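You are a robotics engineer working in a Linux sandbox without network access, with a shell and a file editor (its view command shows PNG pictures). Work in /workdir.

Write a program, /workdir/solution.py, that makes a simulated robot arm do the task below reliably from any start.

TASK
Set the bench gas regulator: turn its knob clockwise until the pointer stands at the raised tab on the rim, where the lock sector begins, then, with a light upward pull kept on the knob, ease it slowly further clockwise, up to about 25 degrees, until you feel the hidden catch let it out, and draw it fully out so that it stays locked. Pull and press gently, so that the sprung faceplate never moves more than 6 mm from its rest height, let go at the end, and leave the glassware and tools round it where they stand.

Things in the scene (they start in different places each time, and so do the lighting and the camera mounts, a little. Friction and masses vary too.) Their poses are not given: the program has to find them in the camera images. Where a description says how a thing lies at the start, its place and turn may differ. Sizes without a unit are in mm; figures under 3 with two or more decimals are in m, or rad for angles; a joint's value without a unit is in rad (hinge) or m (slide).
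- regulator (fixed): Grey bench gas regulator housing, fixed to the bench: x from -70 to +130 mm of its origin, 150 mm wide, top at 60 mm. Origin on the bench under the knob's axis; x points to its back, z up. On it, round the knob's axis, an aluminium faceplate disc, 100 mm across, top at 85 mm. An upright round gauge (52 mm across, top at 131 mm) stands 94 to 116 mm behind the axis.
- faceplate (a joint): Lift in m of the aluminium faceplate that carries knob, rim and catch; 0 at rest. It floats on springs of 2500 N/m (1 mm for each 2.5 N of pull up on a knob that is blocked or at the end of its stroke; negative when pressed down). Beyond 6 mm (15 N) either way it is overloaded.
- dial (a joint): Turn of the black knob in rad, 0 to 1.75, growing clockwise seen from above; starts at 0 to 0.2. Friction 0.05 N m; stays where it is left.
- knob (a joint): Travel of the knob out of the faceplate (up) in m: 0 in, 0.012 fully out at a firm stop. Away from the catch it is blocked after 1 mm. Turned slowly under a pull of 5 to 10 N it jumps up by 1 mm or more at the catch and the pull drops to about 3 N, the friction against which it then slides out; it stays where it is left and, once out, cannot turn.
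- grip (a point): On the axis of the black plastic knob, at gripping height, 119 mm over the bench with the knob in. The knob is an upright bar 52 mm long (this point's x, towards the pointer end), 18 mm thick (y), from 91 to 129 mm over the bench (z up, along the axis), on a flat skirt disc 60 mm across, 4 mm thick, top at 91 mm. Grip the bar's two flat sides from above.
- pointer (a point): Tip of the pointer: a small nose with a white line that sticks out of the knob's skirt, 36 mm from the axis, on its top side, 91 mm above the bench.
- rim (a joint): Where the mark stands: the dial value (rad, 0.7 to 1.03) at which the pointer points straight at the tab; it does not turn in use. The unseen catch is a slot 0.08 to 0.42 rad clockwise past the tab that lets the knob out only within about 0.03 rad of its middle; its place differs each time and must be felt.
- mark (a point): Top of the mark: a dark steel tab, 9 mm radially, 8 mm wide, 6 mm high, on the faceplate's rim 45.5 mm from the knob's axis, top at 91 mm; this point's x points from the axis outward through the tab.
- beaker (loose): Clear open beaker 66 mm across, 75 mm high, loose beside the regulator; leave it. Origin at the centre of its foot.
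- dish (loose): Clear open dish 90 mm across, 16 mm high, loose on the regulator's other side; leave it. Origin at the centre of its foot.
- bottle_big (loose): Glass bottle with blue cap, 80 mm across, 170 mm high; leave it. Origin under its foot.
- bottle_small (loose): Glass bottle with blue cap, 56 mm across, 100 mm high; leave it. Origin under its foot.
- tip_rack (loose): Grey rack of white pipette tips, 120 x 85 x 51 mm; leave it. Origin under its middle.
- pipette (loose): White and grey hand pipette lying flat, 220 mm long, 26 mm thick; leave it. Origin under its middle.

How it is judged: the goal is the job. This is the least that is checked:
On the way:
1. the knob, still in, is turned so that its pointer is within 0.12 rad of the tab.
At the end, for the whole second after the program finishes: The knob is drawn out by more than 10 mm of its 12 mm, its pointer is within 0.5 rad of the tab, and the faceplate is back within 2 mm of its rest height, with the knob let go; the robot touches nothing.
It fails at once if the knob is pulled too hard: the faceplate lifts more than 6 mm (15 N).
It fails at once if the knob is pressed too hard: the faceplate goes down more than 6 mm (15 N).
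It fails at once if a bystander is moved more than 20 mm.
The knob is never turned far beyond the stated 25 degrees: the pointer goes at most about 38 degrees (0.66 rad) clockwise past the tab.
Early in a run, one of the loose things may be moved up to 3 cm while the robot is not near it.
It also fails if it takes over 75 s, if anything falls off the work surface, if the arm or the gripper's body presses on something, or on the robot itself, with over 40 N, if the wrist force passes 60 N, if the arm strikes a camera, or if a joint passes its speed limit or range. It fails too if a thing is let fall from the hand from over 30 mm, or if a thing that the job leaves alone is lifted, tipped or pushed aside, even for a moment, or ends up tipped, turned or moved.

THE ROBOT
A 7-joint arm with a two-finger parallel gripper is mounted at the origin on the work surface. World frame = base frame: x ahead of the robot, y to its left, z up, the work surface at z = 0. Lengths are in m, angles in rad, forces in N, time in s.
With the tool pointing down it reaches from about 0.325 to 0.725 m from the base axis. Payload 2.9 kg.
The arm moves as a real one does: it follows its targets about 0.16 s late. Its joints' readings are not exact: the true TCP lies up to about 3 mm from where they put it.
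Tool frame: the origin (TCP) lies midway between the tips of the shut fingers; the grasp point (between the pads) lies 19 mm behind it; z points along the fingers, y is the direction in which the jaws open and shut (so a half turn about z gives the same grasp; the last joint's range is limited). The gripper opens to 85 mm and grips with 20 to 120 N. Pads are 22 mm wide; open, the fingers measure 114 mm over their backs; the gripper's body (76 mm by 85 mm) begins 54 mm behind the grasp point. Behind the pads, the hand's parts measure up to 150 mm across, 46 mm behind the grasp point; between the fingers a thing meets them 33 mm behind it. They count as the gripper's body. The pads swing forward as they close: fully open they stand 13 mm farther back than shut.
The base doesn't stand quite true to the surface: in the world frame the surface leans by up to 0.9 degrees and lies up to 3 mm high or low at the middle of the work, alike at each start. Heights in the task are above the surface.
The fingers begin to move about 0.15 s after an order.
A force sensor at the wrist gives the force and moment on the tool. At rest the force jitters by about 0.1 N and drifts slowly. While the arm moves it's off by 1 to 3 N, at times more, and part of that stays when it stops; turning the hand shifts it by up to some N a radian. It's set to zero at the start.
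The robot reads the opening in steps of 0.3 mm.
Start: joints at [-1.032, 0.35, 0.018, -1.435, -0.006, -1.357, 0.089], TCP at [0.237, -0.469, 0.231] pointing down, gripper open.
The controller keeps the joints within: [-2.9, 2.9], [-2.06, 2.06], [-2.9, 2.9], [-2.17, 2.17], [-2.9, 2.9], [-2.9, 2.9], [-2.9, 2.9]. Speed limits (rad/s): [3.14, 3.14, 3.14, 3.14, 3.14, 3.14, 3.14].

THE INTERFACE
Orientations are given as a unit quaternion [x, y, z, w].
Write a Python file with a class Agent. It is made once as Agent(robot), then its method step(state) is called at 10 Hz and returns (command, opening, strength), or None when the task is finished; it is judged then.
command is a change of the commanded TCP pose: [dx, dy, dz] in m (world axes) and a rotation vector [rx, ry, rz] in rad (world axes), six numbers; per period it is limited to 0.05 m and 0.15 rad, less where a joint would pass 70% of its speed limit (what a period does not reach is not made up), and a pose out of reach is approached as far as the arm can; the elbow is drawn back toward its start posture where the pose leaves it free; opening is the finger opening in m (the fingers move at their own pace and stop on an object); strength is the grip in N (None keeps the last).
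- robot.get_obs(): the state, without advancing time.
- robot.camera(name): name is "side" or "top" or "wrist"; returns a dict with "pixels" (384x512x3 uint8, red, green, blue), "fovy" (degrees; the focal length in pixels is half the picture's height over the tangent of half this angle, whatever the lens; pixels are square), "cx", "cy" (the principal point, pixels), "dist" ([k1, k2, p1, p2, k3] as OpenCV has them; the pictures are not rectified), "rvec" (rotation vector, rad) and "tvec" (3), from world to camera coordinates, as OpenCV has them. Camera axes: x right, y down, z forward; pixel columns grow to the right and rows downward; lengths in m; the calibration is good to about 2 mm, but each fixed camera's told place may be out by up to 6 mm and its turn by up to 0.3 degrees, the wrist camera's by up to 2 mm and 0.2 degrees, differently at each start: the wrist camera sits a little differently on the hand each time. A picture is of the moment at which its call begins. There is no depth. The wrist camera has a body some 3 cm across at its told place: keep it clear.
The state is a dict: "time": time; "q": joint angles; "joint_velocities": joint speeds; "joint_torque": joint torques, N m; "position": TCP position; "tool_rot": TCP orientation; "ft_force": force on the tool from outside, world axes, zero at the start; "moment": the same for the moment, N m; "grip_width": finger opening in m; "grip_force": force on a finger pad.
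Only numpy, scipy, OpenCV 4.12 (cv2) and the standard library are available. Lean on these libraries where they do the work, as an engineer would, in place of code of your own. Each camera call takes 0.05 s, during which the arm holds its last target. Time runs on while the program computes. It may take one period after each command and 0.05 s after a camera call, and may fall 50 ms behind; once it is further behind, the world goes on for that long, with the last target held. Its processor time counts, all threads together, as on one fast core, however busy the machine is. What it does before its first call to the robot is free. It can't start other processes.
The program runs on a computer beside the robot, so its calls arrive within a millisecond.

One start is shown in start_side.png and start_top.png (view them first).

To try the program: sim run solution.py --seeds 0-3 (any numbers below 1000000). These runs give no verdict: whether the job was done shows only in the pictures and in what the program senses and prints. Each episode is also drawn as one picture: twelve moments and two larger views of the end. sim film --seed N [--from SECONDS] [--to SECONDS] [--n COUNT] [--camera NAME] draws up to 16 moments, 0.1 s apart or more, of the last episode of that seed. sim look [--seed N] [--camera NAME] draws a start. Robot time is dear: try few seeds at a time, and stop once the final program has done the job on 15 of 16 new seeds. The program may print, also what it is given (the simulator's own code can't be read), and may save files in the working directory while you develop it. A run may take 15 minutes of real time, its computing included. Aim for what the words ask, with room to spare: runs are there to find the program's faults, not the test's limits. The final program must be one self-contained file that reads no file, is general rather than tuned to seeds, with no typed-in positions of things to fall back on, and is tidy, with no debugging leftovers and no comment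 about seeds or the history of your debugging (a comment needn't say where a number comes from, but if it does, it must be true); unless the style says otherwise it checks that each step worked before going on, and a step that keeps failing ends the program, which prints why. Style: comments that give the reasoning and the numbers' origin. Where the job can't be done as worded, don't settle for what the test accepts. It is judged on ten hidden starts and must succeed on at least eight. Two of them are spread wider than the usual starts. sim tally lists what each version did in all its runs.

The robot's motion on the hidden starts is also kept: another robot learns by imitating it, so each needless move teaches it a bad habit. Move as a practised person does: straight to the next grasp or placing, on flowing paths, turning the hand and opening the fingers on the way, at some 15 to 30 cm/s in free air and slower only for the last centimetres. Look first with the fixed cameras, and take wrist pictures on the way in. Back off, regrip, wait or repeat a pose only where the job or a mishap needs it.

View /workdir/start_side.png

View /workdir/start_top.png

```bash
cd /workdir; ls -la; sim --help; sim run --help; sim look --help; sim film --help; nproc; python3 -c "import cv2,scipy,numpy;print(cv2.__version__,scipy.__version__,numpy.__version__)"
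```

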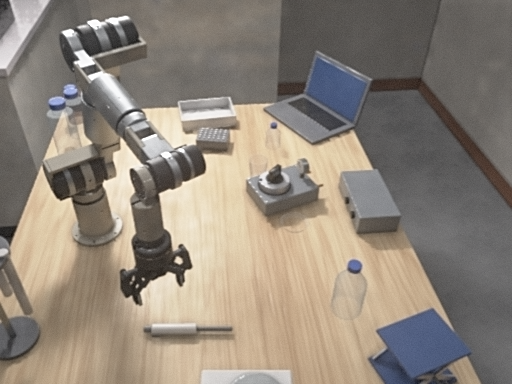

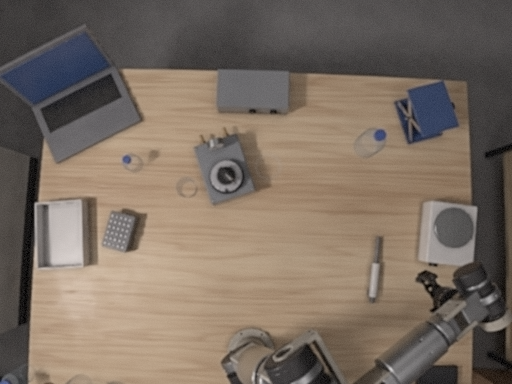

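```text
total 564
drwxr-xr-x  3 agent agent   4096 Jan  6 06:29 .
drwxr-xr-x 23 root  root    4096 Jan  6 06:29 ..
drwxr-xr-x  2 agent agent   4096 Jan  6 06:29 pics
-rw-r--r--  1 agent agent 287381 Jan  1  1970 start_side.png
-rw-r--r--  1 agent agent 271734 Jan  1  1970 start_top.png
usage: sim [-h] {run,look,film,tally} ...

positional arguments:
  {run,look,film,tally}

options:
  -h, --help            show this help message and exit
usage: sim run [-h] [--seeds SEEDS] [--film] program

positional arguments:
  program

options:
  -h, --help     show this help message and exit
  --seeds SEEDS
  --film
usage: sim look [-h] [--seed SEED] [--camera CAMERA]

options:
  -h, --help       show this help message and exit
  --seed SEED
  --camera CAMERA
usage: sim film [-h] [--seed SEED] [--from START] [--to STOP] [--n N]
                [--camera CAMERA]

options:
  -h, --help       show this help message and exit
  --seed SEED
  --from START
  --to STOP
  --n N
  --camera CAMERA
4
4.12.0 1.16.1 2.3.5
```

```bash
cd /workdir; for s in 1 2 3 4 5 6; do sim look --seed $s --camera top; done; sim look --seed 1 --camera wrist; sim look --seed 1; ls pics; sim tally
```

```text
picture: /workdir/pics/look_1.png
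picture: /workdir/pics/look_2.png
picture: /workdir/pics/look_3.png
picture: /workdir/pics/look_4.png
picture: /workdir/pics/look_5.png
picture: /workdir/pics/look_6.png
picture: /workdir/pics/look_7.png
picture: /workdir/pics/look_8.png
look_1.png
look_2.png
look_3.png
look_4.png
look_5.png
look_6.png
look_7.png
look_8.png
no runs yet
```

```bash
cd /workdir; python3 -c "
import cv2,numpy as np
im=[cv2.imread(f'pics/look_{i}.png') for i in range(1,9)]
print([i.shape for i in im])
im=[cv2.resize(i,(512,384)) for i in im]
cv2.imwrite('m.png',np.vstack([np.hstack(im[:3]),np.hstack(im[3:6]),np.hstack(im[6:]+[im[0]*0])]))"
```

View /workdir/m.png

```text
[(384, 512, 3), (384, 512, 3), (384, 512, 3), (384, 512, 3), (384, 512, 3), (384, 512, 3), (384, 512, 3), (384, 512, 3)]
```

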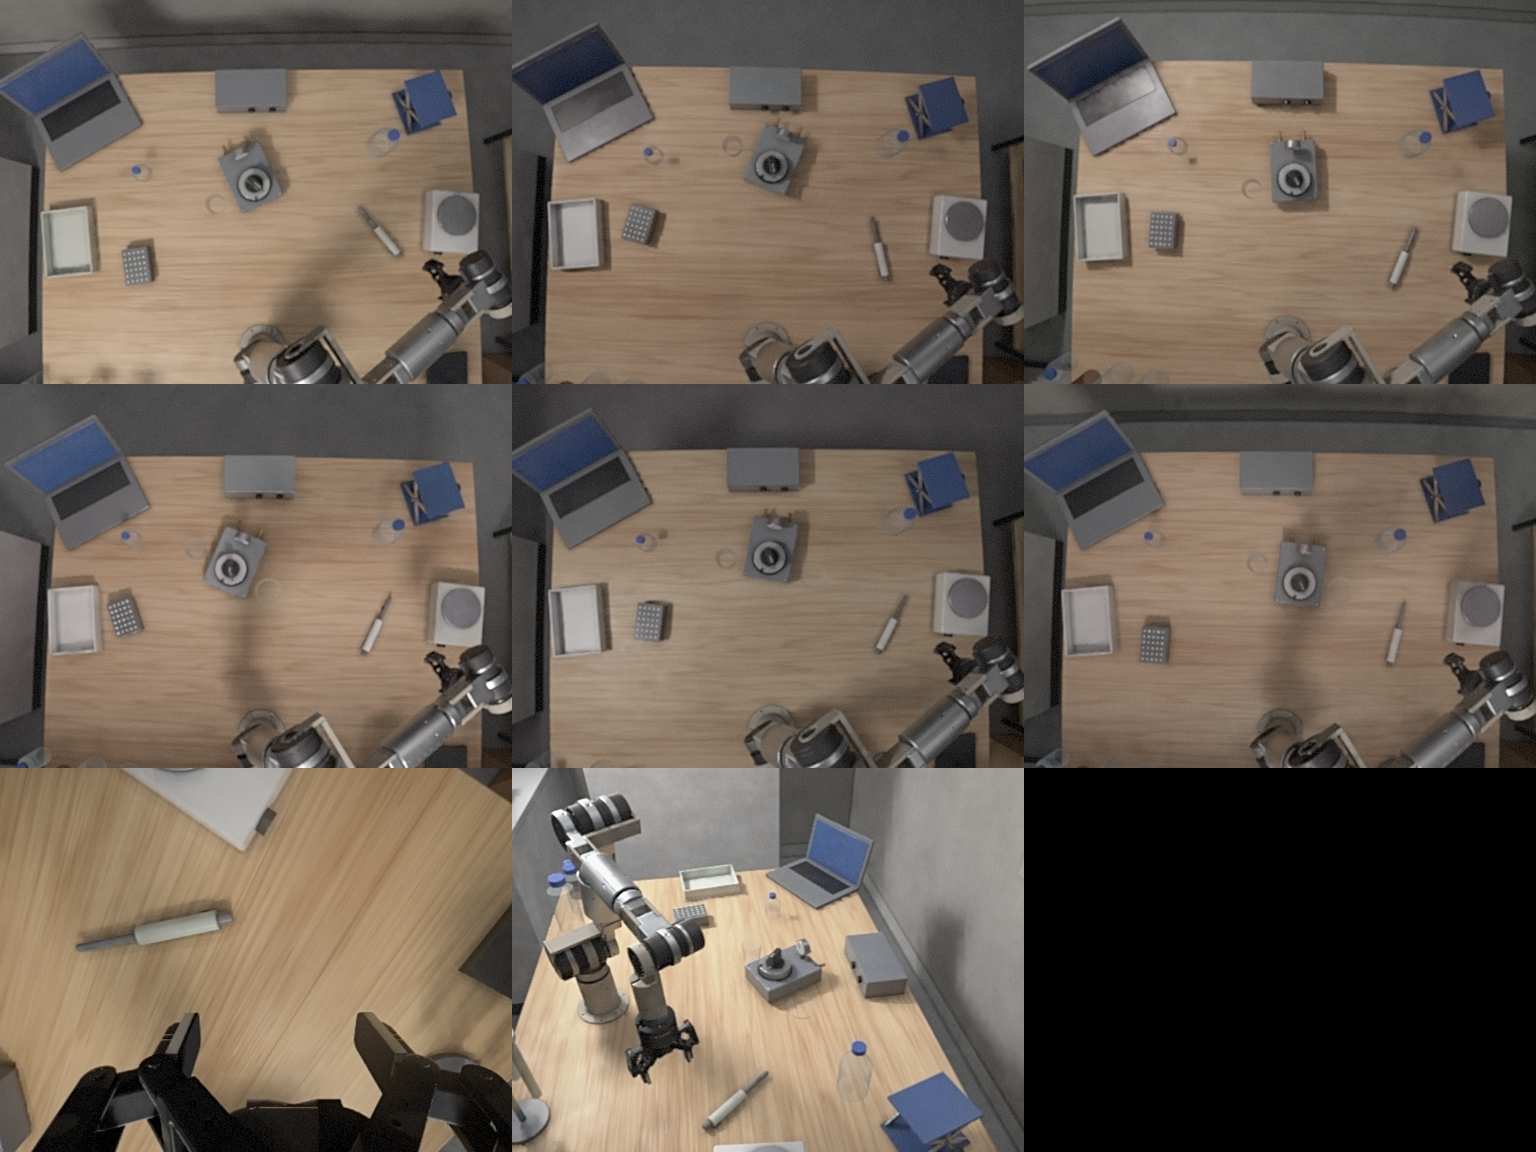

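```bash
cd /workdir; mkdir -p data; cat > probe0.py <<'E'
import numpy as np, pickle, time, glob
class Agent:
    def __init__(s, robot):
        s.r=robot
    def step(s, st):
        d={n:s.r.camera(n) for n in ("top","side","wrist")}
        d['st']=st
        k=len(glob.glob('/workdir/data/start_*.pkl'))
        pickle.dump(d,open(f'/workdir/data/start_{int(time.time()*1000)}.pkl','wb'))
        np.set_printoptions(precision=4,suppress=True)
        print(st)
        for n in ("top","side","wrist"): print(n,{k:v for k,v in d[n].items() if k!='pixels'})
        return None
E
sim run probe0.py --seeds 0-3; ls data
```

```text
seed 0: ran (1.45 s)
  peaks (forces smoothed over 0.04 s; joint_speed as a share of its limit): {'wrist_N': 0.31, 'joint_speed': 0.0}
  printed:
    {'time': 0.0, 'q': array([-1.036 ,  0.3498,  0.0222, -1.4347, -0.001 , -1.3556,  0.0912]), 'joint_velocities': array([-0.0125, -0.0015, -0.0002,  0.0008,  0.0005,  0.0017,  0.0008]), 'joint_torque': array([ -0.0188, -35.0962,  -1.3189,  17.2288,  -1.1764,  -0.0539,
             0.015 ]), 'position': array([ 0.2385, -0.4683,  0.2308]), 'tool_rot': array([ 0.8509, -0.5253,  0.0022, -0.0026]), 'ft_force': array([0., 0., 0.]), 'moment': array([-0.0035, -0.0023, -0.0052]), 'grip_force': 0.0, 'grip_width': 0.085536}
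    top {'fovy': 54.68011134118383, 'cx': 258.7460383818566, 'cy': 193.14091178330972, 'dist': array([-0.0774,  0.    ,  0.    ,  0.    ,  0.    ]), 'rvec': array([ 2.1825, -2.1977,  0.091 ]), 'tvec': array([-0.0015,  0.5097,  1.1972])}
    side {'fovy': 43.06917484651011, 'cx': 251.8713901817292, 'cy': 194.52058026457954, 'dist': array([0.0105, 0.    , 0.    , 0.    , 0.    ]), 'rvec': array([ 2.2698, -0.1355,  0.0618]), 'tvec': array([-0.5011,  0.1085,  1.5013])}
    wrist {'fovy': 71.38297657072253, 'cx': 254.1792103024689, 'cy': 192.5347395921644, 'dist': array([0.0011, 0.    , 0.    , 0.    , 0.    ]), 'rvec': array([-0.702 ,  2.957 ,  0.4711]), 'tvec': array([0.018 , 0.4593, 0.541 ])}
seed 1: ran (1.45 s)
  peaks (forces smoothed over 0.04 s; joint_speed as a share of its limit): {'wrist_N': 0.31, 'joint_speed': 0.0}
  printed:
    {'time': 0.0, 'q': array([-1.036 ,  0.3498,  0.0222, -1.4348, -0.001 , -1.3555,  0.0911]), 'joint_velocities': array([-0.0124, -0.0011,  0.0014,  0.0015,  0.0006,  0.001 ,  0.001 ]), 'joint_torque': array([ -0.0166, -35.0799,  -1.3111,  17.2481,  -1.1619,  -0.0477,
             0.0147]), 'position': array([ 0.2385, -0.4683,  0.2308]), 'tool_rot': array([ 0.8509, -0.5253,  0.0022, -0.0026]), 'ft_force': array([0., 0., 0.]), 'moment': array([ 0.0052, -0.0118,  0.0035]), 'grip_force': 0.0, 'grip_width': 0.085536}
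    top {'fovy': 54.68011134118383, 'cx': 258.7460383818566, 'cy': 193.14091178330972, 'dist': array([-0.0774,  0.    ,  0.    ,  0.    ,  0.    ]), 'rvec': array([ 2.1613, -2.2047,  0.0971]), 'tvec': array([0.0197, 0.5055, 1.2147])}
    side {'fovy': 43.06917484651011, 'cx': 251.8713901817292, 'cy': 194.52058026457954, 'dist': array([0.0105, 0.    , 0.    , 0.    , 0.    ]), 'rvec': array([ 2.2768, -0.178 ,  0.0418]), 'tvec': array([-0.4943,  0.1314,  1.5009])}
    wrist {'fovy': 71.38297657072253, 'cx': 254.1792103024689, 'cy': 192.5347395921644, 'dist': array([0.0011, 0.    , 0.    , 0.    , 0.    ]), 'rvec': array([-0.702 ,  2.957 ,  0.4711]), 'tvec': array([0.018 , 0.4593, 0.541 ])}
seed 2: ran (1.45 s)
  peaks (forces smoothed over 0.04 s; joint_speed as a share of its limit): {'wrist_N': 0.31, 'joint_speed': 0.0}
  printed:
    {'time': 0.0, 'q': array([-1.036 ,  0.3498,  0.0222, -1.4347, -0.001 , -1.3555,  0.0911]), 'joint_velocities': array([-0.0111, -0.0008,  0.001 ,  0.0002,  0.0005,  0.0006,  0.0008]), 'joint_torque': array([ -0.019 , -35.0948,  -1.3354,  17.2286,  -1.172 ,  -0.0528,
            -0.0026]), 'position': array([ 0.2385, -0.4683,  0.2308]), 'tool_rot': array([ 0.8509, -0.5252,  0.0022, -0.0026]), 'ft_force': array([0., 0., 0.]), 'moment': array([ 0.0013,  0.0068, -0.0037]), 'grip_force': 0.0, 'grip_width': 0.085536}
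    top {'fovy': 54.68011134118383, 'cx': 258.7460383818566, 'cy': 193.14091178330972, 'dist': array([-0.0774,  0.    ,  0.    ,  0.    ,  0.    ]), 'rvec': array([ 2.216 , -2.1804,  0.1219]), 'tvec': array([-0.0131,  0.512 ,  1.2216])}
    side {'fovy': 43.06917484651011, 'cx': 251.8713901817292, 'cy': 194.52058026457954, 'dist': array([0.0105, 0.    , 0.    , 0.    , 0.    ]), 'rvec': array([ 2.2972, -0.1493,  0.0724]), 'tvec': array([-0.5138,  0.1078,  1.5079])}
    wrist {'fovy': 71.38297657072253, 'cx': 254.1792103024689, 'cy': 192.5347395921644, 'dist': array([0.0011, 0.    , 0.    , 0.    , 0.    ]), 'rvec': array([-0.702 ,  2.957 ,  0.4711]), 'tvec': array([0.018 , 0.4593, 0.541 ])}
seed 3: ran (1.45 s)
  peaks (forces smoothed over 0.04 s; joint_speed as a share of its limit): {'wrist_N': 0.31, 'joint_speed': 0.0}
  printed:
    {'time': 0.0, 'q': array([-1.036 ,  0.3498,  0.0222, -1.4347, -0.0009, -1.3555,  0.0911]), 'joint_velocities': array([-0.0115, -0.0006,  0.0003,  0.0004,  0.0001, -0.0002,  0.0006]), 'joint_torque': array([ -0.0025, -35.0879,  -1.3269,  17.2138,  -1.1724,  -0.0434,
             0.0181]), 'position': array([ 0.2385, -0.4683,  0.2308]), 'tool_rot': array([ 0.8509, -0.5253,  0.0022, -0.0026]), 'ft_force': array([0., 0., 0.]), 'moment': array([-0.0034, -0.0048, -0.0073]), 'grip_force': 0.0, 'grip_width': 0.085536}
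    top {'fovy': 54.68011134118383, 'cx': 258.7460383818566, 'cy': 193.14091178330972, 'dist': array([-0.0774,  0.    ,  0.    ,  0.    ,  0.    ]), 'rvec': array([ 2.2229, -2.1715,  0.0505]), 'tvec': array([0.0101, 0.4883, 1.2364])}
    side {'fovy': 43.06917484651011, 'cx': 251.8713901817292, 'cy': 194.52058026457954, 'dist': array([0.0105, 0.    , 0.    , 0.    , 0.    ]), 'rvec': array([ 2.2783, -0.1459,  0.069 ]), 'tvec': array([-0.4906,  0.1116,  1.4822])}
    wrist {'fovy': 71.38297657072253, 'cx': 254.1792103024689, 'cy': 192.5347395921644, 'dist': array([0.0011, 0.    , 0.    , 0.    , 0.    ]), 'rvec': array([-0.702 ,  2.957 ,  0.4711]), 'tvec': array([0.018 , 0.4593, 0.541 ])}
4 run
start_1799217048133.pkl
start_1799217048363.pkl
start_1799217048406.pkl
start_1799217048803.pkl
```

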